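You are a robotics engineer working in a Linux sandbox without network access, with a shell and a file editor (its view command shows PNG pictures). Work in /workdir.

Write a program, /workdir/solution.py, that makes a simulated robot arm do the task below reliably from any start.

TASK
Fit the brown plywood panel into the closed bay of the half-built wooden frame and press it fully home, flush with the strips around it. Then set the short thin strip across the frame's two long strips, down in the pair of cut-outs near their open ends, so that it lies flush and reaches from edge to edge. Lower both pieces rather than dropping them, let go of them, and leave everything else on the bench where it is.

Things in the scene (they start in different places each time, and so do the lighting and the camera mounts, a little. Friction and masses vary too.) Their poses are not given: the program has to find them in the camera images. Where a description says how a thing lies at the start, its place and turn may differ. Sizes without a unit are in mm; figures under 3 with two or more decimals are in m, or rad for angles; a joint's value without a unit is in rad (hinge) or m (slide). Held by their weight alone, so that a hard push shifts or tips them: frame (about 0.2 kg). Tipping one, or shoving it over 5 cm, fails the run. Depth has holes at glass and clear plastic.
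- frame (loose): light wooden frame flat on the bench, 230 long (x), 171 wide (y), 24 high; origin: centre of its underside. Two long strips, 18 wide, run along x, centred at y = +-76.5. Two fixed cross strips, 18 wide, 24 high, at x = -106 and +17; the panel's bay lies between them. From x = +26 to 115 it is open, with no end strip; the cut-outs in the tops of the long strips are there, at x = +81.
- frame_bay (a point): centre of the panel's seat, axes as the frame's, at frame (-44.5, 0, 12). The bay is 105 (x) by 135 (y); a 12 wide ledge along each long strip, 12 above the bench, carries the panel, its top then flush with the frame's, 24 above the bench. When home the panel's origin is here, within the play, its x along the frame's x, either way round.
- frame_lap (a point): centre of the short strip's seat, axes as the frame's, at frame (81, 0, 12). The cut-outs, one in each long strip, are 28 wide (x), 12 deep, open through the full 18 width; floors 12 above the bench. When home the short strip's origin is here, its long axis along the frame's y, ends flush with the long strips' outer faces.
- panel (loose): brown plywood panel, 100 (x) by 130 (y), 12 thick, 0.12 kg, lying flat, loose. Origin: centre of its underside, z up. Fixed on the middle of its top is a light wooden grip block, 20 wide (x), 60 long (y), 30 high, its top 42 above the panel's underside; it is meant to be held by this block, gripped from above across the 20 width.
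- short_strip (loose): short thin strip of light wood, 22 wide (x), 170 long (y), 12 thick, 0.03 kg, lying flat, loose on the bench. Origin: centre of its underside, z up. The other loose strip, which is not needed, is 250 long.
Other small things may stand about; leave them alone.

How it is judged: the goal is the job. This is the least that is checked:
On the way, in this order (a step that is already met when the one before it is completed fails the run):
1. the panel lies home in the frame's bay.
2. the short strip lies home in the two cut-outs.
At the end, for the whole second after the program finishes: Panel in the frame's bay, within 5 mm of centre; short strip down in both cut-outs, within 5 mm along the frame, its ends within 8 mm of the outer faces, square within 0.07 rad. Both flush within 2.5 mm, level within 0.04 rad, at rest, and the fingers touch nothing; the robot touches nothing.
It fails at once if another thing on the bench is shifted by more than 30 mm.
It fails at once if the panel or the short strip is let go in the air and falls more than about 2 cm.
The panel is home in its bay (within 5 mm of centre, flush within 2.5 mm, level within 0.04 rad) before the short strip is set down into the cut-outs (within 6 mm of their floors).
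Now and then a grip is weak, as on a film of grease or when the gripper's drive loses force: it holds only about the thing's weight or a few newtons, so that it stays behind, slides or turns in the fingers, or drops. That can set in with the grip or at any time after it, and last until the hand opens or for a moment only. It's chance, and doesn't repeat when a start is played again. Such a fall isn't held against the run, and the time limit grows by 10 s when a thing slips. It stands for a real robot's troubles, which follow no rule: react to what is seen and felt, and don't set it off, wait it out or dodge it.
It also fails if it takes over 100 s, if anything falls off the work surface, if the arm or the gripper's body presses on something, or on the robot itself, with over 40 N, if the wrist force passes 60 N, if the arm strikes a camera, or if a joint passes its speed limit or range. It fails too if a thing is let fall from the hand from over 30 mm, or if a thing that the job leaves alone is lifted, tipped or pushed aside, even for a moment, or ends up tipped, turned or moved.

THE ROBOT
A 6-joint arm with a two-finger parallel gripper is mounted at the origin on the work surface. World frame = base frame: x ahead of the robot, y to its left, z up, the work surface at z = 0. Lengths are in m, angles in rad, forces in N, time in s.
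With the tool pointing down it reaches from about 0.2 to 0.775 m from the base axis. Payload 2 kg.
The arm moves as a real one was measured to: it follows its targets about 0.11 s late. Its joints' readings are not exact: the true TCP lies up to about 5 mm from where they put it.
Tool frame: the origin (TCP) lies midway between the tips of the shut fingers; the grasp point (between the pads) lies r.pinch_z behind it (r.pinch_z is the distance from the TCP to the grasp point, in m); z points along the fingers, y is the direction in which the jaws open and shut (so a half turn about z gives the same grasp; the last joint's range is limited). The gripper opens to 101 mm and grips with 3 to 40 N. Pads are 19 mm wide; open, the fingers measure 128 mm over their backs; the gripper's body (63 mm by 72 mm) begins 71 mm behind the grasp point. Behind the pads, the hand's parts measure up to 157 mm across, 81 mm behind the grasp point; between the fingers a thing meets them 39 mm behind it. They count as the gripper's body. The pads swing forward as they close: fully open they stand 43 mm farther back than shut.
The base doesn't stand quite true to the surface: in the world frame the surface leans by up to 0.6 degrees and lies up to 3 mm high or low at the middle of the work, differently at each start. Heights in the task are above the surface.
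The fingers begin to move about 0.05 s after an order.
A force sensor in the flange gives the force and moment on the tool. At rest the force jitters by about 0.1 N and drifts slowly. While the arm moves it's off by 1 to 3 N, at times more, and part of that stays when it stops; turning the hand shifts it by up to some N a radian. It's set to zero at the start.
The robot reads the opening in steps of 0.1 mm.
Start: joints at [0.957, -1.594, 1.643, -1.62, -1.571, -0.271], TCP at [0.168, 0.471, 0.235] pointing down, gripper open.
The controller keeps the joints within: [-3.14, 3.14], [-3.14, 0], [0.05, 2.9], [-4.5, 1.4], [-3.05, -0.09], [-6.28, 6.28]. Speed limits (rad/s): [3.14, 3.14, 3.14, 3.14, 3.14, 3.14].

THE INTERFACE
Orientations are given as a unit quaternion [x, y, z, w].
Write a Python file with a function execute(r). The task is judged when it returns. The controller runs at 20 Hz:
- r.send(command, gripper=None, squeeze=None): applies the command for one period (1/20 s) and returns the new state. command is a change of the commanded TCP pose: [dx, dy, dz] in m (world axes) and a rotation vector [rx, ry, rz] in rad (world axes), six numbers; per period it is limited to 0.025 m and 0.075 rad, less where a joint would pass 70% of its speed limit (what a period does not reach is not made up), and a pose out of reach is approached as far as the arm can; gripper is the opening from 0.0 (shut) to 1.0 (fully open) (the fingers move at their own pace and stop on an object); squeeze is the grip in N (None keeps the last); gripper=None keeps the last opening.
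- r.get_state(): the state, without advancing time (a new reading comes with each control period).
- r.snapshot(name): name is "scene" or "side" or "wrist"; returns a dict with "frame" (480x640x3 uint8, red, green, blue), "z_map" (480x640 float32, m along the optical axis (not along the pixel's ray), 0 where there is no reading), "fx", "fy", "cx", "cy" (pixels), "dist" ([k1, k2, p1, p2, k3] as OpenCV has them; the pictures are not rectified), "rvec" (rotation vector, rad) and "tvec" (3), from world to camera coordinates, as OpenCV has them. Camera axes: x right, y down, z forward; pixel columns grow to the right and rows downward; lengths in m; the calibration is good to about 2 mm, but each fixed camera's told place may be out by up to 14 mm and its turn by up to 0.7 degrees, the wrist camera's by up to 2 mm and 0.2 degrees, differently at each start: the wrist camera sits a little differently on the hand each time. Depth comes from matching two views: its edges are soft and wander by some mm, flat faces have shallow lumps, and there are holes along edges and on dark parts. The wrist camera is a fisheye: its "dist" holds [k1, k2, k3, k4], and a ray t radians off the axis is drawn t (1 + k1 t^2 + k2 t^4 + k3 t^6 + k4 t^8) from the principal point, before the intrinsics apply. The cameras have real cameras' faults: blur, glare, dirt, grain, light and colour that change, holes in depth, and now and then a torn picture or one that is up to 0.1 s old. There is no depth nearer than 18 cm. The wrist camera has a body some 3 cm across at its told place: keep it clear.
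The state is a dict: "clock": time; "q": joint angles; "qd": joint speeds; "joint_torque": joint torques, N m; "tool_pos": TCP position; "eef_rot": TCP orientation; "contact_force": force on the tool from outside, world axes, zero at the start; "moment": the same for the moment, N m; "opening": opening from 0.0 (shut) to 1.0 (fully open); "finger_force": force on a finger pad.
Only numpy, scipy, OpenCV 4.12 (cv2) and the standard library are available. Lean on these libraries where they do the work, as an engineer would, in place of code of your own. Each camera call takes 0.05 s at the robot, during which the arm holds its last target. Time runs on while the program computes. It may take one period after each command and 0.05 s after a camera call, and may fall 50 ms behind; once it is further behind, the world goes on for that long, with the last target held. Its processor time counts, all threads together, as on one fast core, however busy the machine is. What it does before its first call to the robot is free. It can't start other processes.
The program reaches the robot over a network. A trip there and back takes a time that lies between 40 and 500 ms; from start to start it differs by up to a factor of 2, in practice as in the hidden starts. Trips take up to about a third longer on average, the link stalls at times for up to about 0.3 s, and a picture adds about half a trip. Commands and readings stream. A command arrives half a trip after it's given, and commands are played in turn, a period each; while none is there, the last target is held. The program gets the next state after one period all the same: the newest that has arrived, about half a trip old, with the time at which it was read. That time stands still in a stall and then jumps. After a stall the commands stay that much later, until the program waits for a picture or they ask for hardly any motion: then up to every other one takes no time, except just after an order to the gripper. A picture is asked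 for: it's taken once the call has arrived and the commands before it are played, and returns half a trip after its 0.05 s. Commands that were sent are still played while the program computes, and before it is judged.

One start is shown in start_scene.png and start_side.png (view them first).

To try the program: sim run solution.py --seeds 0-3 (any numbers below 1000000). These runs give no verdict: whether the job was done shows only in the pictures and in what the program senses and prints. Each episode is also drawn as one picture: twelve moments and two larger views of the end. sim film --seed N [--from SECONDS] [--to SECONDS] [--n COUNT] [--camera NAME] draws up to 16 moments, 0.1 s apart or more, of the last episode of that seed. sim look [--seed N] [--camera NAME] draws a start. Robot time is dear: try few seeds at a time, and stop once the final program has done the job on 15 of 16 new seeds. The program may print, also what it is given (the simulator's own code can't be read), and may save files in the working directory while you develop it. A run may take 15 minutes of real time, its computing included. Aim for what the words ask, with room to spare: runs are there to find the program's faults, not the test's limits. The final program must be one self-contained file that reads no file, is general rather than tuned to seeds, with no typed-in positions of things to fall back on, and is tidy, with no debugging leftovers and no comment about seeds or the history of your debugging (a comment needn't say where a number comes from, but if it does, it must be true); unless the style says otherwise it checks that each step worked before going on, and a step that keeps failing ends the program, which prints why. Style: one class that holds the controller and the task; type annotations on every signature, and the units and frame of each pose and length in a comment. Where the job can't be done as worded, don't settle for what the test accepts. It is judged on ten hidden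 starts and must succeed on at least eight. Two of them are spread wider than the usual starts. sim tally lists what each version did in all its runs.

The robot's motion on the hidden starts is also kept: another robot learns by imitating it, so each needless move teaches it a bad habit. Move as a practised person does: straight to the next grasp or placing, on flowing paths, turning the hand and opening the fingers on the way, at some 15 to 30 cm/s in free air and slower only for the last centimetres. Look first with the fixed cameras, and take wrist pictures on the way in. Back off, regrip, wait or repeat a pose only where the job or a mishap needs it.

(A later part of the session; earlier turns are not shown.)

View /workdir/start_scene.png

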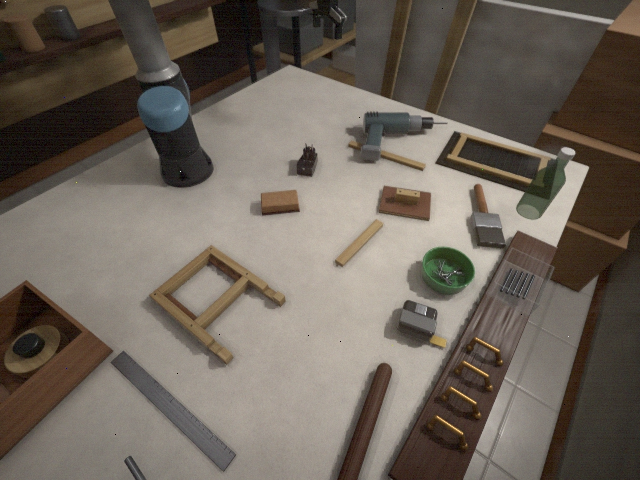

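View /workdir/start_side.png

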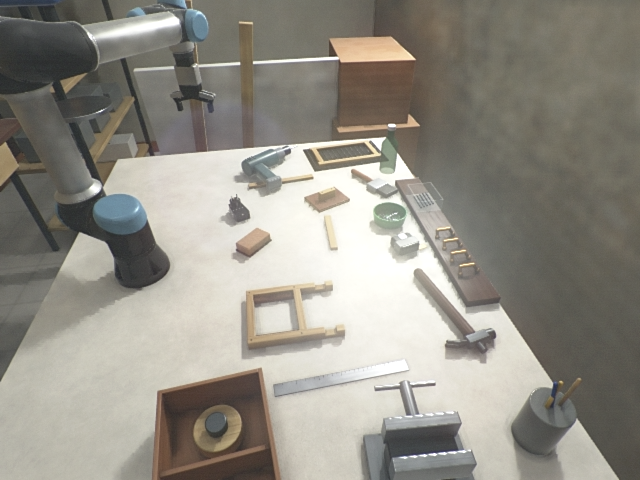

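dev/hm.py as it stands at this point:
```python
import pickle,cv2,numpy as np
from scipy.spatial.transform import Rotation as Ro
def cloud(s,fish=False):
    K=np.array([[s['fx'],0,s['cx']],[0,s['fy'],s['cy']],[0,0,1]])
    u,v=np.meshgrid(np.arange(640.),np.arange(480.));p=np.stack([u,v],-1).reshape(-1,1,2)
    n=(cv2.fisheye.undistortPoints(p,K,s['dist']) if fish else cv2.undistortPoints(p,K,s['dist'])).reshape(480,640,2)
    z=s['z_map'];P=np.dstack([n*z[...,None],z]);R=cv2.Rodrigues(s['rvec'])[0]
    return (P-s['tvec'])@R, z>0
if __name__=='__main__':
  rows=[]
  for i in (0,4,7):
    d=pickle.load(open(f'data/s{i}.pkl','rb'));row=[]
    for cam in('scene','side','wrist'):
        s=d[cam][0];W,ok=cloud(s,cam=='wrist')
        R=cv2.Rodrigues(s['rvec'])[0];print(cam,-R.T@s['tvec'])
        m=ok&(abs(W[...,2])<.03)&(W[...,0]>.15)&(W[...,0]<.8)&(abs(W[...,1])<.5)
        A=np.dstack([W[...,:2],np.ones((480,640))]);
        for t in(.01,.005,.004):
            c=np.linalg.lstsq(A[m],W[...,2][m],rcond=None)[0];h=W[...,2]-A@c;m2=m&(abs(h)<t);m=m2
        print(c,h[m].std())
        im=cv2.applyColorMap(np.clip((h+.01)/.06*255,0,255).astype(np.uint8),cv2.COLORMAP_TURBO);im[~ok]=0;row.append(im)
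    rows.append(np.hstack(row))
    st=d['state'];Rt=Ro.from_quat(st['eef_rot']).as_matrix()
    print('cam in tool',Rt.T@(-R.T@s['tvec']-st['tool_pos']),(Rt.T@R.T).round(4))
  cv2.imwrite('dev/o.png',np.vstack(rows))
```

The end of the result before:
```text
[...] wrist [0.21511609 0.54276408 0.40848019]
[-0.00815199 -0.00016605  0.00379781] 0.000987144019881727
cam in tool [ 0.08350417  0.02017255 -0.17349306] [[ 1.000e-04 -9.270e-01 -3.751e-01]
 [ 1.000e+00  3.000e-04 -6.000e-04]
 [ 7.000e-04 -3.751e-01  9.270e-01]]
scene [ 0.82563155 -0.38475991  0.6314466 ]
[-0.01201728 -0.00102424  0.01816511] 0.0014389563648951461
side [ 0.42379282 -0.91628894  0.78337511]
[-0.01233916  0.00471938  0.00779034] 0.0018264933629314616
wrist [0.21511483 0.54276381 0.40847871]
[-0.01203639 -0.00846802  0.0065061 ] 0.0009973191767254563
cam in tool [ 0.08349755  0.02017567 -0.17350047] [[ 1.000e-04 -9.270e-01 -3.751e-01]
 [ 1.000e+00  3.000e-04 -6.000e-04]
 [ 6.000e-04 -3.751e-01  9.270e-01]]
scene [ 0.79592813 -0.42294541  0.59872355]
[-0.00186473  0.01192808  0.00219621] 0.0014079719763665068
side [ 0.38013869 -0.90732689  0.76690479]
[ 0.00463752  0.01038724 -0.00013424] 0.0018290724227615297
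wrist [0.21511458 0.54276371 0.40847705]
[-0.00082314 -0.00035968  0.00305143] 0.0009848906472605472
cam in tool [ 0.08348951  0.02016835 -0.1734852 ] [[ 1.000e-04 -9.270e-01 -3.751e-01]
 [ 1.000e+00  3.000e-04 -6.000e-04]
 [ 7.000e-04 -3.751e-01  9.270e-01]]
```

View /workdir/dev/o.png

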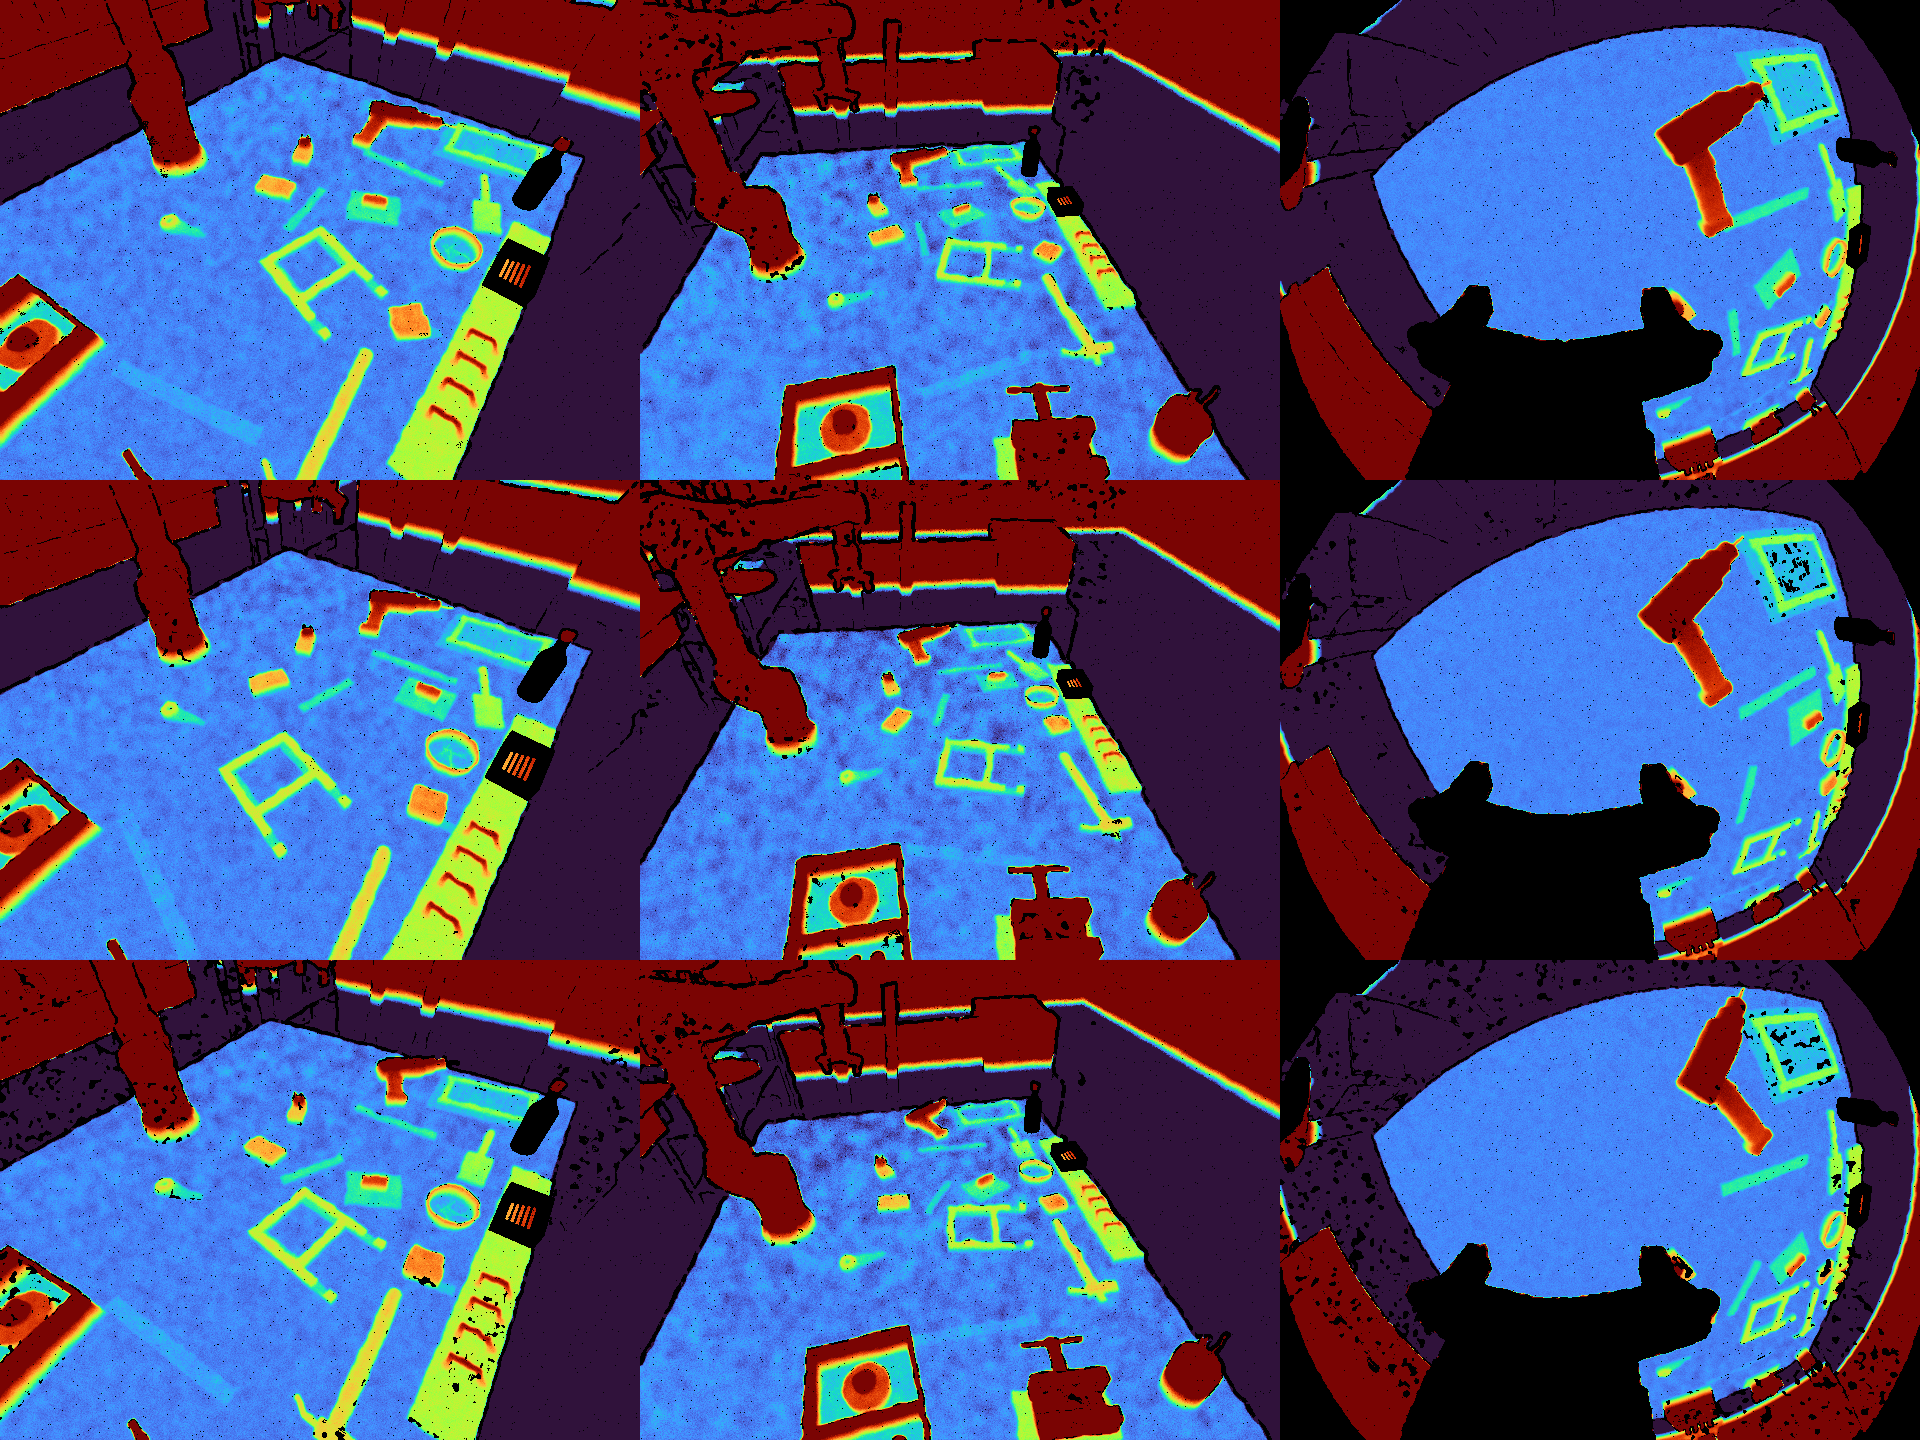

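```bash
cd /workdir; cat > dev/coarse.py <<'E'
import pickle,cv2,numpy as np,time,sys
sys.path.insert(0,'dev')
from hm import cloud
cv2.setNumThreads(1)
def box(x0,x1,y0,y1,z0,z1): return np.array([[x0,y0,z0],[x1,y1,z1]])*1e-3
FRAME=np.array([b for s in(-1,1) for b in [box(-115,67,s*76.5-9,s*76.5+9,0,24),box(67,95,s*76.5-9,s*76.5+9,0,12),box(95,115,s*76.5-9,s*76.5+9,0,24),box(-97,8,s*61.5-6,s*61.5+6,0,12)]]+[box(-115,-97,-67.5,67.5,0,24),box(8,26,-67.5,67.5,0,24)])
PANEL=np.array([box(-50,50,-65,65,0,12),box(-10,10,-30,30,12,42)])
STRIP=np.array([box(-11,11,-85,85,0,12)])
def grid(s,cell,lo,hi):
    W,ok=cloud(s);P=W[ok];P=P[(P[:,0]>lo[0])&(P[:,0]<hi[0])&(P[:,1]>lo[1])&(P[:,1]<hi[1])]
    Q=P[::7];Q=Q[abs(Q[:,2])<.05];A=np.c_[Q[:,:2],np.ones(len(Q))];c=np.array([0,0,np.median(Q[:,2])])
    for t in(.015,.008,.004,.003):
        m=abs(Q[:,2]-A@c)<t;c=np.linalg.lstsq(A[m],Q[m,2],rcond=None)[0]
    h=P[:,2]-P[:,:2]@c[:2]-c[2];m=(h>-.02)&(h<.3);P=P[m];h=h[m]
    ij=((P[:,:2]-lo)/cell).astype(int);n=np.ceil((hi-lo)/cell).astype(int)+1
    G=np.full(n,-1,np.float32);np.maximum.at(G,(ij[:,0],ij[:,1]),h.astype(np.float32))
    G[G<-.5]=np.nan
    return G
def tmpl(B,yaw,cell):
    n=int((np.linalg.norm(abs(B[...,:2]).max((0,1)))+.02)/cell);g=np.arange(-n,n+1)*cell
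    X,Y=np.meshgrid(g,g,indexing='ij');c,s=np.cos(yaw),np.sin(yaw);x=c*X+s*Y;y=-s*X+c*Y
    H=np.zeros_like(x);D=np.full_like(x,1)
    for lo,hi in B:
        d=np.maximum(np.maximum(lo[0]-x,x-hi[0]),np.maximum(lo[1]-y,y-hi[1]));H=np.where(d<=0,np.maximum(H,hi[2]),H);D=np.minimum(D,d)
    out={}
    for l in np.unique(B[:,1,2]): out[l]=(H==l).astype(np.float32)
    ring=((D>.004)&(D<.016)).astype(np.float32)
    if len(B)==1: ring*=np.where((abs(y)>.085)&(abs(x)<.011),8,1)
    out[0.]=ring
    return {k:v/v.sum()/len(out) for k,v in out.items()}
lo=np.array([0,-.6]);hi=np.array([.85,.6]);cell=.005
rows=[]
for i in range(12):
  d=pickle.load(open(f'data/s{i}.pkl','rb'))
  for cam in('scene','side'):
    t=time.time();G=grid(d[cam][0],cell,lo,hi);t1=time.time()-t
    L={l:np.nan_to_num(2*np.exp(-.5*((G-l)/.006)**2)-1).astype(np.float32) for l in(0.,.012,.024,.042)}
    im=cv2.applyColorMap(np.clip((np.nan_to_num(G)+.01)/.06*255,0,255).astype(np.uint8),cv2.COLORMAP_TURBO);im[np.isnan(G)]=0
    im=cv2.resize(im,None,fx=2,fy=2,interpolation=0);txt=''
    for B,ys in((FRAME,np.arange(0,360,6)),(PANEL,np.arange(0,180,10)),(STRIP,np.arange(0,180,5))):
        S=np.array([sum(cv2.filter2D(L[round(k,3)],-1,v,borderType=0) for k,v in tmpl(B,np.radians(y),cell).items()) for y in ys])
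        a,x,y=np.unravel_index(S.argmax(),S.shape);b=S.max();S[:,max(x-10,0):x+11,max(y-10,0):y+11]=-1
        p=lo+(np.array([x,y])+.5)*cell
        txt+=f' | {p.round(3)} {ys[a]:3d} {b:.2f} {S.max():.2f}'
        cv2.circle(im,(int(y*2),int(x*2)),4,(255,255,255),-1)
    print(i,cam[:4],txt,round(t1,2),round(time.time()-t,2))
    if cam=='scene':rows.append(im)
cv2.imwrite('dev/o.png',np.vstack([np.hstack(rows[i*4:i*4+4]) for i in range(3)]))
E
python3 dev/coarse.py
```

View /workdir/dev/o.png

```text
0 scen  | [ 0.572 -0.083] 342 0.58 0.37 | [0.552 0.172] 110 0.72 0.34 | [0.413 0.068]   5 0.88 0.63 0.07 0.72
0 side  | [ 0.572 -0.083] 342 0.48 0.33 | [0.548 0.172] 120 0.37 0.25 | [0.408 0.068]   5 0.60 0.52 0.05 0.69
1 scen  | [ 0.538 -0.187]  12 0.56 0.39 | [0.712 0.088]  20 0.81 0.27 | [0.508 0.198] 125 0.81 0.65 0.04 0.68
1 side  | [ 0.532 -0.192]  12 0.52 0.36 | [0.712 0.083]  20 0.48 0.18 | [0.508 0.198] 125 0.64 0.56 0.04 0.68
2 scen  | [ 0.442 -0.147] 348 0.62 0.44 | [0.602 0.113]  40 0.79 0.32 | [0.358 0.248]  40 0.78 0.64 0.04 0.69
2 side  | [ 0.458 -0.142] 348 0.53 0.37 | [0.612 0.113]  40 0.45 0.19 | [0.372 0.253]  35 0.56 0.49 0.04 0.7
3 scen  | [ 0.448 -0.222]   6 0.53 0.39 | [0.602 0.068] 100 0.78 0.26 | [0.372 0.208] 145 0.79 0.62 0.04 0.7
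3 side  | [ 0.458 -0.222]   6 0.51 0.34 | [0.612 0.068] 100 0.53 0.21 | [0.382 0.213] 150 0.58 0.56 0.04 0.69
4 scen  | [ 0.538 -0.162] 348 0.68 0.44 | [0.648 0.253] 100 0.68 0.30 | [0.442 0.108] 165 0.88 0.64 0.04 0.71
4 side  | [ 0.538 -0.167] 348 0.51 0.31 | [0.648 0.248] 100 0.35 0.14 | [0.442 0.108] 165 0.68 0.47 0.04 0.68
5 scen  | [ 0.588 -0.242] 354 0.65 0.44 | [0.432 0.243]  20 0.73 0.31 | [0.662 0.182]  70 0.83 0.65 0.05 0.7
5 side  | [ 0.582 -0.238] 354 0.54 0.33 | [0.428 0.248]  20 0.44 0.16 | [0.658 0.178]  70 0.53 0.48 0.04 0.68
6 scen  | [ 0.532 -0.192] 354 0.57 0.40 | [0.612 0.073]  70 0.77 0.30 | [0.648 0.253]  65 0.83 0.65 0.04 0.68
6 side  | [ 0.538 -0.187] 354 0.51 0.32 | [0.618 0.078]  80 0.42 0.26 | [0.588 0.047]  75 0.53 0.48 0.04 0.67
7 scen  | [ 0.562 -0.097] 348 0.56 0.42 | [0.598 0.098] 120 0.73 0.30 | [0.438 0.078] 150 0.86 0.64 0.04 0.66
7 side  | [ 0.562 -0.097] 354 0.47 0.31 | [0.592 0.098] 120 0.50 0.17 | [0.432 0.073] 150 0.62 0.49 0.04 0.66
8 scen  | [ 0.558 -0.212]   0 0.64 0.41 | [0.482 0.258]  80 0.66 0.25 | [0.662 0.223]  60 0.78 0.64 0.04 0.68
8 side  | [ 0.548 -0.227]   0 0.53 0.31 | [0.468 0.243]  80 0.48 0.18 | [0.642 0.213]  55 0.55 0.45 0.05 0.64
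9 scen  | [ 0.473 -0.107]  12 0.56 0.41 | [0.518 0.243] 100 0.70 0.22 | [0.668 0.078] 160 0.87 0.63 0.04 0.65
9 side  | [ 0.473 -0.107]  12 0.49 0.32 | [0.512 0.243] 100 0.37 0.20 | [0.662 0.083] 160 0.67 0.48 0.04 0.65
10 scen  | [ 0.512 -0.187] 348 0.67 0.46 | [0.582 0.288]  40 0.73 0.18 | [0.492 0.073] 105 0.87 0.65 0.04 0.66
10 side  | [ 0.508 -0.182] 348 0.53 0.36 | [0.572 0.293]  40 0.38 0.14 | [0.488 0.078] 110 0.68 0.47 0.04 0.67
11 scen  | [ 0.462 -0.217] 348 0.60 0.44 | [0.338 0.243]  40 0.70 0.29 | [0.558 0.057] 115 0.89 0.63 0.05 0.71
11 side  | [ 0.473 -0.212] 342 0.47 0.32 | [0.352 0.248]  40 0.44 0.17 | [0.568 0.062] 115 0.61 0.51 0.04 0.69
```

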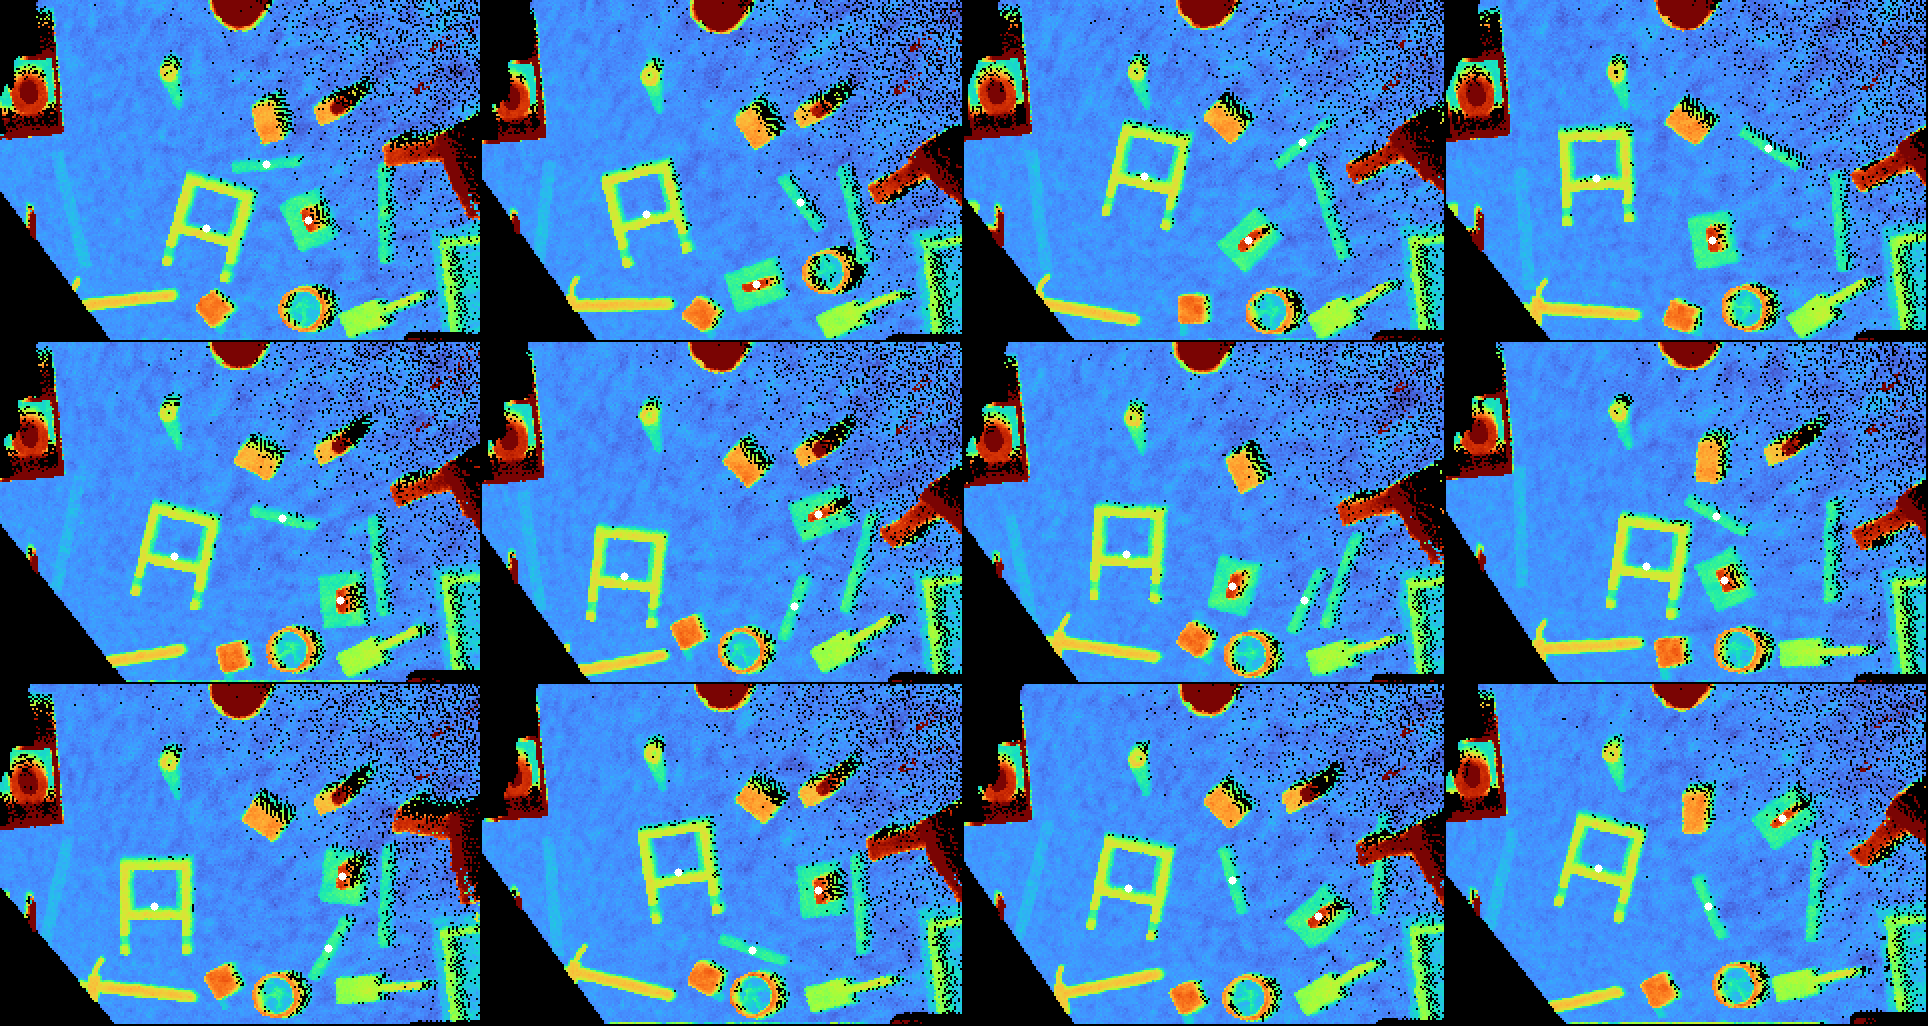

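```bash
cd /workdir; mkdir -p logs; cat > dev/rec.py <<'E'

# ---- development recorder (not part of the solution) ----
import pickle as _pk
class _Rec:
    def __init__(s,r): s.r=r; s.pinch_z=r.pinch_z; s.log=[]; s.snaps=[]; s.extra=[]
    def get_state(s): return s.r.get_state()
    def send(s,c,gripper=None,squeeze=None):
        st=s.r.send(c,gripper=gripper,squeeze=squeeze); s.log.append((np.array(c),gripper,st)); return st
    def snapshot(s,n):
        p=s.r.snapshot(n); s.snaps.append((n,p,s.r.get_state(),len(s.log))); return p
_ex=execute
def execute(r):
    import time,traceback
    R=_Rec(r)
    try: _ex(R)
    except Exception: print(traceback.format_exc())
    nm='/workdir/logs/r%d.pkl'%(time.time_ns()//1000%10**11)
    print('LOG',nm); _pk.dump((R.log,R.snaps,R.extra),open(nm,'wb'))
E
cat > dev/explore.py <<'E'
import numpy as np
from scipy.spatial.transform import Rotation as Ro
def execute(r):
    st=r.get_state();cur=[st['tool_pos'].copy(),Ro.from_quat(st['eef_rot'])]
    def go(p,yaw,T,g=None):
        R=Ro.from_euler('z',yaw,degrees=True)*Ro.from_matrix([[0,1,0],[1,0,0],[0,0,-1]])
        dp=np.array(p)-cur[0];dr=(R*cur[1].inv()).as_rotvec();n=int(T*20);t=np.linspace(0,1,n+1);s=np.diff(t**3*(10-15*t+6*t*t))
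        for k in s: r.send(np.r_[dp*k,dr*k],gripper=g)
        cur[0]=np.array(p,float);cur[1]=R
    def hold(n,g=None,sq=None):
        for _ in range(n): r.send(np.zeros(6),gripper=g,squeeze=sq)
    r.snapshot('wrist')
    go([.413,.068,.09],5,2.6,.4); r.snapshot('wrist'); r.snapshot('wrist')
    go([.53,-.07,.11],-18,1.5); hold(2); r.snapshot('wrist')
    go([.552,.172,.12],-68,2); hold(2); r.snapshot('wrist')
    go([.552,.172,.022],-68,1.5,.5); hold(2); r.snapshot('wrist')
    hold(20,0,15); r.snapshot('wrist')
    z=.022
    for i in range(60):
        st=r.send([0,0,-.00025,0,0,0]);cur[0][2]-=.00025
        if st['contact_force'][2]>8:break
    hold(10)
    go([.552,.172,.09],-68,1);go([.53,-.07,.08],-18,1.8);hold(2);r.snapshot('wrist');r.snapshot('scene');r.snapshot('side')
    go([.552,.172,.09],-68,1.8);go([.552,.172,.022],-68,1.2);hold(20,.5)
E
cat dev/explore.py dev/rec.py > dev/t.py; sim run dev/t.py --seeds 0; ls pics logs
```

```text
seed 0: ran (23.01 s)
  peaks (forces smoothed over 0.04 s; joint_speed as a share of its limit): {'wrist_N': 29.87, 'joint_speed': 0.43}
  printed:
    LOG /workdir/logs/r20282478459.pkl
seed 0 drawn, picture: /workdir/pics/film_13_0.png
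1 run
logs:
r20282478459.pkl

pics:
film_13_0.png
```

```bash
cd /workdir; cat > dev/show.py <<'E'
import pickle,cv2,numpy as np,sys
from scipy.spatial.transform import Rotation as Ro
np.set_printoptions(precision=4,suppress=True,linewidth=200)
log,sn,_=pickle.load(open(sys.argv[1],'rb'))
ims=[]
for n,p,st,k in sn:
    R=cv2.Rodrigues(p['rvec'])[0];Rt=Ro.from_quat(st['eef_rot']).as_matrix()
    print(n,k,st['clock'],st['tool_pos'],Rt.T@(-R.T@p['tvec']-st['tool_pos']))
    ims.append(p['frame'][...,::-1])
ims=ims[1:]
while len(ims)%3: ims.append(ims[0]*0)
cv2.imwrite('dev/o.png',np.vstack([np.hstack(ims[i:i+3]) for i in range(0,len(ims),3)]))
c=log[0][2]['tool_pos'].copy()
for i,(d,g,s) in enumerate(log):
    c+=d[:3]
    if i<12 or 44<i<58 or 150<i<235 or i>len(log)-22: print(i,s['clock'],c*1e3,((s['tool_pos']-c)*1e3).round(1),s['contact_force'].round(1),g,round(s['opening']*101,1),round(s['finger_force'],1))
E
python3 dev/show.py logs/r20282478459.pkl
```

View /workdir/dev/o.png

```text
wrist 0 0.3167 [0.168  0.4709 0.235 ] [ 0.0835  0.0202 -0.1735]
wrist 52 3.4417 [0.413 0.068 0.09 ] [ 0.084   0.02   -0.1736]
wrist 52 3.8917 [0.413 0.068 0.09 ] [ 0.0835  0.0202 -0.1735]
wrist 84 5.9833 [ 0.53 -0.07  0.11] [ 0.0836  0.02   -0.1735]
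wrist 126 8.575 [0.552 0.172 0.12 ] [ 0.0835  0.0202 -0.1735]
wrist 158 10.6417 [0.552 0.172 0.022] [ 0.0835  0.0202 -0.1736]
wrist 178 12.1083 [0.5522 0.1721 0.0222] [ 0.0835  0.0202 -0.1735]
wrist 255 16.4833 [ 0.5299 -0.07    0.0799] [ 0.0836  0.0202 -0.1735]
scene 255 16.925 [ 0.5299 -0.0699  0.0799] [-0.2389  0.3685 -0.5641]
side 255 17.3917 [ 0.5299 -0.07    0.0799] [-0.8334  0.1385 -0.666 ]
0 0.375 [168.0651 470.878  234.9885] [-0.  0.  0.] [-0.  -0.1  0.2] 0.4 101.0 0.0
1 0.4333 [168.1797 470.6896 234.9208] [-0.1  0.2  0.1] [-0.1 -0.  -0.1] 0.4 101.0 0.0
2 0.4667 [168.4788 470.1976 234.7437] [-0.4  0.7  0.3] [-0.2 -0.   0.1] 0.4 101.0 0.0
3 0.5167 [169.0385 469.2771 234.4124] [-1.   1.6  0.6] [ 0.2 -0.2 -0. ] 0.4 101.0 0.0
4 0.5917 [169.9238 467.8208 233.8884] [-1.9  3.1  1.1] [-0.2  0.2 -0.1] 0.4 101.0 0.0
5 0.6333 [171.1899 465.7384 233.139 ] [-3.1  5.2  1.9] [-0.  -0.1 -0.1] 0.4 101.0 0.0
6 0.6667 [172.8819 462.9552 232.1374] [-4.8  8.   2.9] [-0.2 -0.   0.2] 0.4 100.3 0.0
7 0.7083 [175.036  459.4123 230.8624] [-7.  11.5  4.2] [-0.3 -0.2 -0. ] 0.4 97.9 0.0
8 0.7583 [177.6791 455.0647 229.2979] [-9.6 15.7  5.7] [-0.3  0.1  0. ] 0.4 94.1 0.0
9 0.8333 [180.8303 449.8817 227.4327] [-12.4  20.5   7.4] [-0.5  0.4  0.7] 0.4 86.8 0.0
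10 0.8833 [184.5003 443.8451 225.2604] [-15.7  25.8   9.3] [-0.7  0.   0.2] 0.4 80.9 0.0
11 0.9333 [188.6928 436.9493 222.7788] [-19.2  31.6  11.3] [-0.4  0.2 -0.9] 0.4 74.3 0.0
45 2.6083 [409.8558  73.177   91.8703] [-31.4  52.2  18.7] [-3.5 -0.5 -0.8] 0.4 40.4 0.0
46 2.6583 [411.1219  71.0946  91.1209] [-27.2  45.1  16.2] [-3.9  0.3 -0.5] 0.4 40.4 0.0
47 2.7333 [412.0072  69.6383  90.5968] [-20.7  34.4  12.3] [-2.9  0.5 -2.1] 0.4 40.4 0.0
48 2.7833 [412.5669  68.7178  90.2656] [-17.   28.2  10.1] [-2.5  0.3 -2.3] 0.4 40.4 0.0
49 2.8167 [412.866   68.2258  90.0885] [-14.8  24.5   8.8] [-3.7  0.4 -0.1] 0.4 40.4 0.0
50 2.875 [412.9806  68.0374  90.0207] [-11.   18.2   6.5] [-3.3 -0.3 -0.7] 0.4 40.4 0.0
51 2.9333 [412.9975  68.0095  90.0107] [-7.8 12.8  4.6] [-3.2  0.9 -0.3] 0.4 40.4 0.0
52 3.9417 [413.0387  67.961   90.0178] [-0.1  0.1 -0. ] [-4.8  0.4 -0.2] None 40.4 0.0
53 3.9917 [413.3104  67.6405  90.0642] [-0.3  0.4 -0.1] [-4.6  0.5 -0. ] None 40.4 0.0
54 4.0417 [413.999   66.8283  90.1819] [-1.   1.2 -0.2] [-4.6  0.4  0. ] None 40.4 0.0
55 4.1 [415.2457  65.3578  90.395 ] [-2.2  2.7 -0.4] [-4.8  0.2  0. ] None 40.4 0.0
56 4.15 [417.1503  63.1114  90.7206] [-4.1  4.9 -0.7] [-5.   0.6  0.1] None 40.4 0.0
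57 4.1917 [419.7741  60.0166  91.1691] [-6.8  8.  -1.2] [-5.   0.2  0. ] None 40.4 0.0
151 9.8833 [551.9975 172.0095  23.8939] [ 0.1  0.  32.2] [ 4.9 -4.8 -0.1] 0.5 50.5 0.0
152 9.9167 [551.9975 172.0095  22.8496] [ 0.   0.  29.6] [ 5.8 -3.7  0.2] 0.5 50.5 0.0
153 9.9583 [551.9975 172.0095  22.2728] [ 0.  -0.  25.7] [ 4.8 -4.8 -0.8] 0.5 50.5 0.0
154 10.0083 [551.9975 172.0095  22.0452] [-0.  -0.  20.9] [ 4.5 -3.2 -1.6] 0.5 50.5 0.0
155 10.075 [551.9975 172.0095  22.0107] [-0.  -0.  14.9] [ 5.9 -2.8 -0.5] 0.5 50.5 0.0
156 10.1167 [551.9975 172.0095  22.0107] [-0.  -0.  11.8] [ 7.  -3.7 -0.9] None 50.5 0.0
157 10.1833 [551.9975 172.0095  22.0107] [-0.1 -0.   7.4] [ 5.8 -3.7 -0.5] None 50.5 0.0
158 10.675 [551.9975 172.0095  22.0107] [ 0.  0. -0.] [ 5.6 -3.5  0.1] 0 50.5 0.0
159 10.75 [551.9975 172.0095  22.0107] [-0.  0. -0.] [ 5.4 -3.4  0.1] 0 50.5 0.0
160 10.7833 [551.9975 172.0095  22.0107] [-0.  0. -0.] [ 5.7 -3.7  0.2] 0 50.5 0.0
161 10.8333 [551.9975 172.0095  22.0107] [-0.  0. -0.] [ 5.6 -3.6  0.1] 0 50.5 0.0
162 10.8917 [551.9975 172.0095  22.0107] [ 0.  0. -0.] [ 5.7 -3.6  0.4] 0 50.5 0.0
163 10.9417 [551.9975 172.0095  22.0107] [-0. -0. -0.] [ 5.8 -3.6  0.2] 0 50.5 0.0
164 10.9917 [551.9975 172.0095  22.0107] [0. 0. 0.] [ 5.6 -3.3 -0.2] 0 48.5 0.0
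165 11.025 [551.9975 172.0095  22.0107] [ 0.  0. -0.] [ 5.6 -3.4  0. ] 0 44.4 0.0
166 11.075 [551.9975 172.0095  22.0107] [ 0.  0. -0.] [ 5.5 -3.4 -0.2] 0 38.0 0.0
167 11.125 [551.9975 172.0095  22.0107] [ 0.  0. -0.] [ 5.8 -3.6 -0.1] 0 31.7 0.0
168 11.1917 [551.9975 172.0095  22.0107] [0.  0.1 0. ] [ 5.3 -2.9  0.5] 0 23.2 0.3
169 11.25 [551.9975 172.0095  22.0107] [0.2 0.  0.2] [ 5.  -4.   2.2] 0 19.7 13.8
170 11.3 [551.9975 172.0095  22.0107] [0.2 0.  0.2] [ 5.1 -4.   2.3] 0 19.7 13.8
171 11.3417 [551.9975 172.0095  22.0107] [0.2 0.  0.2] [ 5.1 -3.8  2. ] 0 19.7 13.8
172 11.3833 [551.9975 172.0095  22.0107] [0.2 0.  0.2] [ 4.9 -4.   2.1] 0 19.7 13.8
173 11.4167 [551.9975 172.0095  22.0107] [0.2 0.  0.2] [ 5.  -4.2  2.2] 0 19.7 13.8
174 11.4917 [551.9975 172.0095  22.0107] [0.2 0.  0.2] [ 4.9 -4.   2.3] 0 19.7 13.8
175 11.5417 [551.9975 172.0095  22.0107] [0.2 0.  0.2] [ 5.  -4.   2.1] 0 19.7 13.8
176 11.5917 [551.9975 172.0095  22.0107] [0.2 0.  0.2] [ 5.  -3.9  2.4] 0 19.7 13.8
177 11.6417 [551.9975 172.0095  22.0107] [0.2 0.  0.2] [ 4.8 -4.1  2.3] 0 19.7 13.8
178 12.1583 [551.9975 172.0095  21.7607] [0.2 0.  0.5] [ 5.  -3.7  2.2] None 19.7 13.8
179 12.2333 [551.9975 172.0095  21.5107] [0.2 0.  0.7] [ 5.1 -3.8  2.1] None 19.7 13.8
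180 12.2833 [551.9975 172.0095  21.2607] [0.2 0.  1. ] [ 5.2 -4.   2.1] None 19.7 13.8
181 12.3333 [551.9975 172.0095  21.0107] [0.2 0.  1.2] [ 5.3 -3.8  2.3] None 19.7 13.8
182 12.3833 [551.9975 172.0095  20.7607] [0.2 0.  1.5] [ 5.1 -3.7  2.2] None 19.7 13.8
183 12.4167 [551.9975 172.0095  20.5107] [0.2 0.  1.7] [ 5.  -4.   1.9] None 19.7 13.8
184 12.4833 [551.9975 172.0095  20.2607] [0.2 0.  1.9] [ 4.2 -4.1  4.7] None 19.7 14.0
185 12.5333 [551.9975 172.0095  20.0107] [0.2 0.  2.2] [ 3.6 -3.8  6.9] None 19.7 14.3
186 12.575 [551.9975 172.0095  19.7607] [0.3 0.  2.4] [ 3.  -4.   9.3] None 19.7 14.6
187 12.6333 [551.9975 172.0095  19.7607] [0.5 0.1 2.3] [ 2.  -4.1 12.7] None 19.7 15.0
188 12.6833 [551.9975 172.0095  19.7607] [0.6 0.1 2.3] [ 1.5 -4.4 15. ] None 19.7 15.3
189 12.7417 [551.9975 172.0095  19.7607] [0.7 0.1 2.2] [ 0.9 -4.4 18.7] None 19.7 15.6
190 12.7833 [551.9975 172.0095  19.7607] [0.8 0.1 2.2] [ 0.4 -4.1 21. ] None 19.7 15.9
191 12.8167 [551.9975 172.0095  19.7607] [0.9 0.1 2.2] [ 0.1 -4.3 22.4] None 19.7 16.0
192 12.8667 [551.9975 172.0095  19.7607] [1.  0.1 2.1] [-0.6 -4.7 25.6] None 19.7 16.3
193 12.9167 [551.9975 172.0095  19.7607] [1.1 0.1 2. ] [-1.7 -5.  28. ] None 19.7 16.7
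194 12.975 [551.9975 172.0095  19.7607] [1.1 0.1 2. ] [-2.2 -5.1 28.7] None 19.7 16.7
195 13.0333 [551.9975 172.0095  19.7607] [1.2 0.1 2. ] [-2.3 -5.1 28.9] None 19.7 16.7
196 13.075 [551.9975 172.0095  19.7607] [1.2 0.1 2. ] [-0.3 -4.8 27.1] None 19.7 16.5
197 13.1417 [551.9975 172.0095  19.8421] [1.3 0.1 1.9] [-0.9 -4.9 27.8] None 19.7 16.5
198 13.1833 [551.9975 172.0095  20.3621] [1.3 0.1 1.4] [-1.1 -4.7 27.7] None 19.7 16.5
199 13.2333 [551.9975 172.0095  21.6302] [1.3 0.2 0.2] [-1.  -4.8 27.7] None 19.7 16.5
200 13.2833 [551.9975 172.0095  23.8296] [ 1.3  0.1 -2. ] [-1.1 -5.  27.8] None 19.7 16.5
201 13.3333 [551.9975 172.0095  27.0327] [ 1.3  0.2 -5.2] [-1.2 -4.8 27.6] None 19.7 16.5
202 13.3833 [551.9975 172.0095  31.2171] [ 1.3  0.1 -9.4] [-1.  -4.8 27.6] None 19.7 16.5
203 13.425 [551.9975 172.0095  36.2814] [  1.3   0.2 -14.5] [-1.  -4.9 27.8] None 19.7 16.5
204 13.4667 [551.9975 172.0095  42.0609] [  1.3   0.1 -20.3] [-0.8 -4.7 27. ] None 19.7 16.4
205 13.5167 [551.9975 172.0095  48.3436] [  1.2   0.1 -26.5] [ 1.3 -4.2 22.9] None 19.7 15.9
206 13.5667 [551.9975 172.0095  54.8857] [  1.2   0.1 -32.9] [ 7.2 -3.5  9.6] None 19.7 14.5
207 13.6083 [551.9975 172.0095  61.4279] [  0.8   0.1 -39.2] [ 6.4 -3.9  0.1] None 19.7 12.9
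208 13.6833 [551.9975 172.0095  67.7106] [ -0.2  -0.  -43.8] [ 6.1 -4.1 -2.6] None 19.7 13.1
209 13.7333 [551.9975 172.0095  73.4901] [ -0.3  -0.  -46.7] [ 6.2 -3.7 -2.7] None 19.7 13.1
210 13.7667 [551.9975 172.0095  78.5543] [ -0.3  -0.  -49.2] [ 5.6 -4.  -2.3] None 19.7 13.1
211 13.8333 [551.9975 172.0095  82.7387] [ -0.2  -0.  -47.2] [ 4.5 -4.9 -2.5] None 19.7 13.1
212 13.875 [551.9975 172.0095  85.9418] [ -0.2  -0.  -45.8] [ 4.9 -2.8 -2.6] None 19.7 13.1
213 13.925 [551.9975 172.0095  88.1412] [ -0.2  -0.  -42. ] [ 4.8 -5.3 -2.3] None 19.7 13.1
214 13.9917 [551.9975 172.0095  89.4094] [ -0.1  -0.  -34.8] [ 4.9 -3.4 -0.7] None 19.7 13.1
215 14.0333 [551.9975 172.0095  89.9294] [ -0.1   0.  -29.9] [ 5.  -3.1 -1.7] None 19.7 13.1
216 14.0833 [551.9975 172.0095  90.0107] [ -0.    0.  -23.8] [ 5.4 -3.5 -0.4] None 19.7 13.1
217 14.1333 [551.993  171.9598  90.0087] [  0.   0. -18.] [ 5.3 -3.7 -2.2] None 19.7 13.1
218 14.1917 [551.9628 171.6284  89.995 ] [  0.1   0.4 -12.1] [ 5.6 -4.4 -1.8] None 19.7 13.1
219 14.2333 [551.8856 170.7783  89.9598] [ 0.2  1.3 -8.6] [ 4.7 -3.8 -1.6] None 19.7 13.1
220 14.2833 [551.7438 169.2186  89.8954] [ 0.3  2.8 -5.2] [ 5.7 -4.2 -1.8] None 19.7 13.1
221 14.3333 [551.524  166.8016  89.7955] [ 0.5  5.2 -2.7] [ 5.7 -4.2 -1.7] None 19.7 13.1
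222 14.3667 [551.2166 163.42    89.6558] [ 0.8  8.6 -1.4] [ 5.6 -3.9 -1.8] None 19.7 13.1
223 14.4417 [550.8152 159.0039  89.4733] [ 1.2 13.   0. ] [ 6.  -4.4 -2.4] None 19.7 13.1
224 14.4833 [550.3164 153.5181  89.2466] [ 1.6 18.4  0.5] [ 5.8 -4.4 -2. ] None 19.7 13.1
225 14.5417 [549.7201 146.9588  88.9756] [ 2.2 24.8  0.9] [ 5.6 -4.4 -2.2] None 19.7 13.1
226 14.5833 [549.0285 139.3513  88.6612] [ 2.8 32.1  1.2] [ 6.  -3.9 -2.9] None 19.7 13.1
227 14.6 [548.2463 130.7468  88.3056] [ 3.6 40.5  1.5] [ 5.9 -3.9 -2.3] None 19.7 13.1
228 14.6917 [547.3802 121.2194  87.9119] [ 4.2 47.5  1.8] [ 5.8 -3.  -2.5] None 19.7 13.1
229 14.7167 [546.4388 110.8636  87.484 ] [ 5.  56.8  2.2] [ 5.3 -3.4 -1.9] None 19.7 13.1
230 14.7833 [545.4322  99.791   87.0265] [ 5.6 63.7  2.4] [ 5.9 -2.7 -1.1] None 19.7 13.1
231 14.825 [544.3719  88.1276  86.5445] [ 6.4 71.9  2.8] [ 4.8 -2.5 -1.6] None 19.7 13.1
232 14.875 [543.2704  76.0112  86.0438] [ 7.1 78.9  3.1] [ 6.  -3.9 -2.8] None 19.7 13.1
233 14.925 [542.141   63.5878  85.5305] [ 7.7 85.1  3.4] [ 5.3 -3.3 -2.9] None 19.7 13.1
234 14.9667 [540.9975  51.0095  85.0107] [ 8.3 91.7  3.6] [ 4.4 -2.5 -1. ] None 19.7 13.1
314 20.4 [551.9975 172.0095  22.0107] [-0.1 -0.  15.2] [ 5.9 -3.9 -1.1] None 19.7 13.2
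315 20.4583 [551.9975 172.0095  22.0107] [-0.2 -0.  10.7] [ 5.5 -3.7 -2.2] 0.5 19.7 13.2
316 20.5083 [551.9975 172.0095  22.0107] [-0.2 -0.   7.3] [ 5.7 -4.1 -2.4] 0.5 19.7 13.2
317 20.5583 [551.9975 172.0095  22.0107] [-0.2 -0.   4.6] [ 6.2 -3.9 -2.1] 0.5 19.7 13.2
318 20.6 [551.9975 172.0095  22.0107] [-0.2 -0.   3. ] [ 6.5 -3.7 -1.7] 0.5 19.7 13.2
319 20.625 [551.9975 172.0095  22.0107] [-0.2 -0.   2.2] [ 6.2 -3.9 -2.6] 0.5 19.7 13.2
320 20.675 [551.9975 172.0095  22.0107] [-0.2 -0.   1. ] [ 6.3 -3.9 -2.5] 0.5 19.7 13.2
321 20.75 [551.9975 172.0095  22.0107] [-0.1 -0.   0.2] [ 4.6 -4.1  3.6] 0.5 19.7 13.9
322 20.8 [551.9975 172.0095  22.0107] [-0.  -0.   0.1] [ 5.8 -3.7  0.4] 0.5 23.7 0.0
323 20.8333 [551.9975 172.0095  22.0107] [-0. -0.  0.] [ 5.6 -3.8  0.9] 0.5 27.9 0.0
324 20.8917 [551.9975 172.0095  22.0107] [-0. -0.  0.] [ 5.6 -4.   0.5] 0.5 35.3 0.0
325 20.9417 [551.9975 172.0095  22.0107] [-0. -0. -0.] [ 5.6 -3.9  0.5] 0.5 41.7 0.0
326 21.0 [551.9975 172.0095  22.0107] [ 0. -0. -0.] [ 5.5 -3.8  0.6] 0.5 49.1 0.0
327 21.05 [551.9975 172.0095  22.0107] [-0. -0. -0.] [ 5.7 -3.7  0.4] 0.5 50.5 0.0
328 21.1 [551.9975 172.0095  22.0107] [ 0. -0. -0.] [ 5.5 -3.6  0.5] 0.5 50.5 0.0
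329 21.15 [551.9975 172.0095  22.0107] [-0.  0. -0.] [ 5.8 -3.6  0.2] 0.5 50.5 0.0
330 21.2 [551.9975 172.0095  22.0107] [ 0.  0. -0.] [ 5.6 -3.5  0.3] 0.5 50.5 0.0
331 21.2417 [551.9975 172.0095  22.0107] [0. 0. 0.] [ 5.6 -3.8  0.3] 0.5 50.5 0.0
332 21.2917 [551.9975 172.0095  22.0107] [ 0. -0. -0.] [ 5.9 -3.7  0.2] 0.5 50.5 0.0
333 21.35 [551.9975 172.0095  22.0107] [-0.  0. -0.] [ 5.6 -3.8  0.2] 0.5 50.5 0.0
334 21.4 [551.9975 172.0095  22.0107] [ 0. -0. -0.] [ 5.8 -3.5  0.4] 0.5 50.5 0.0
```

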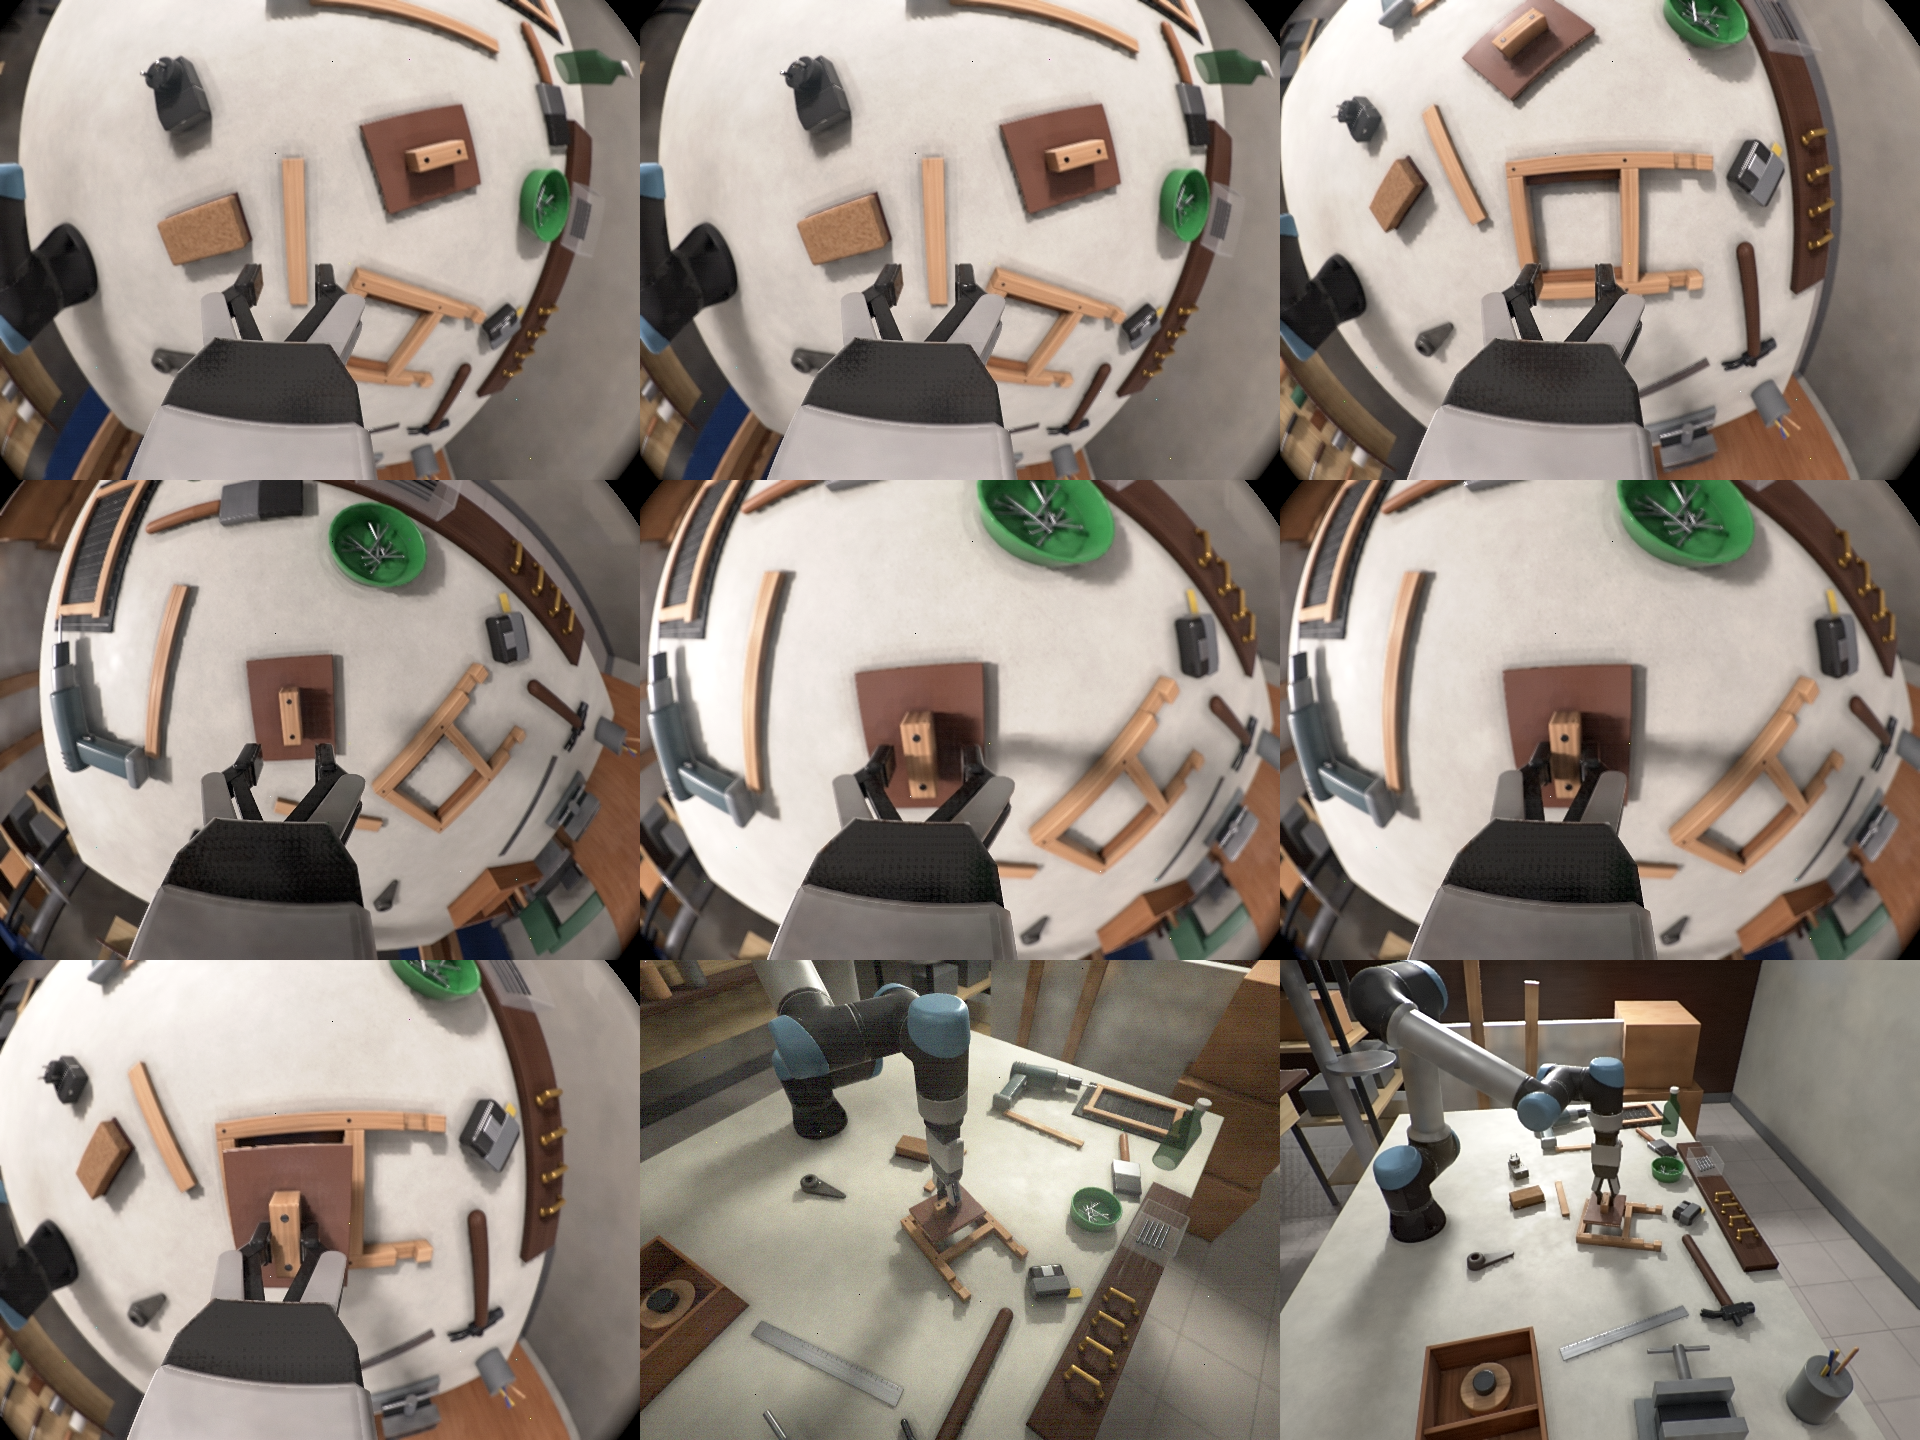

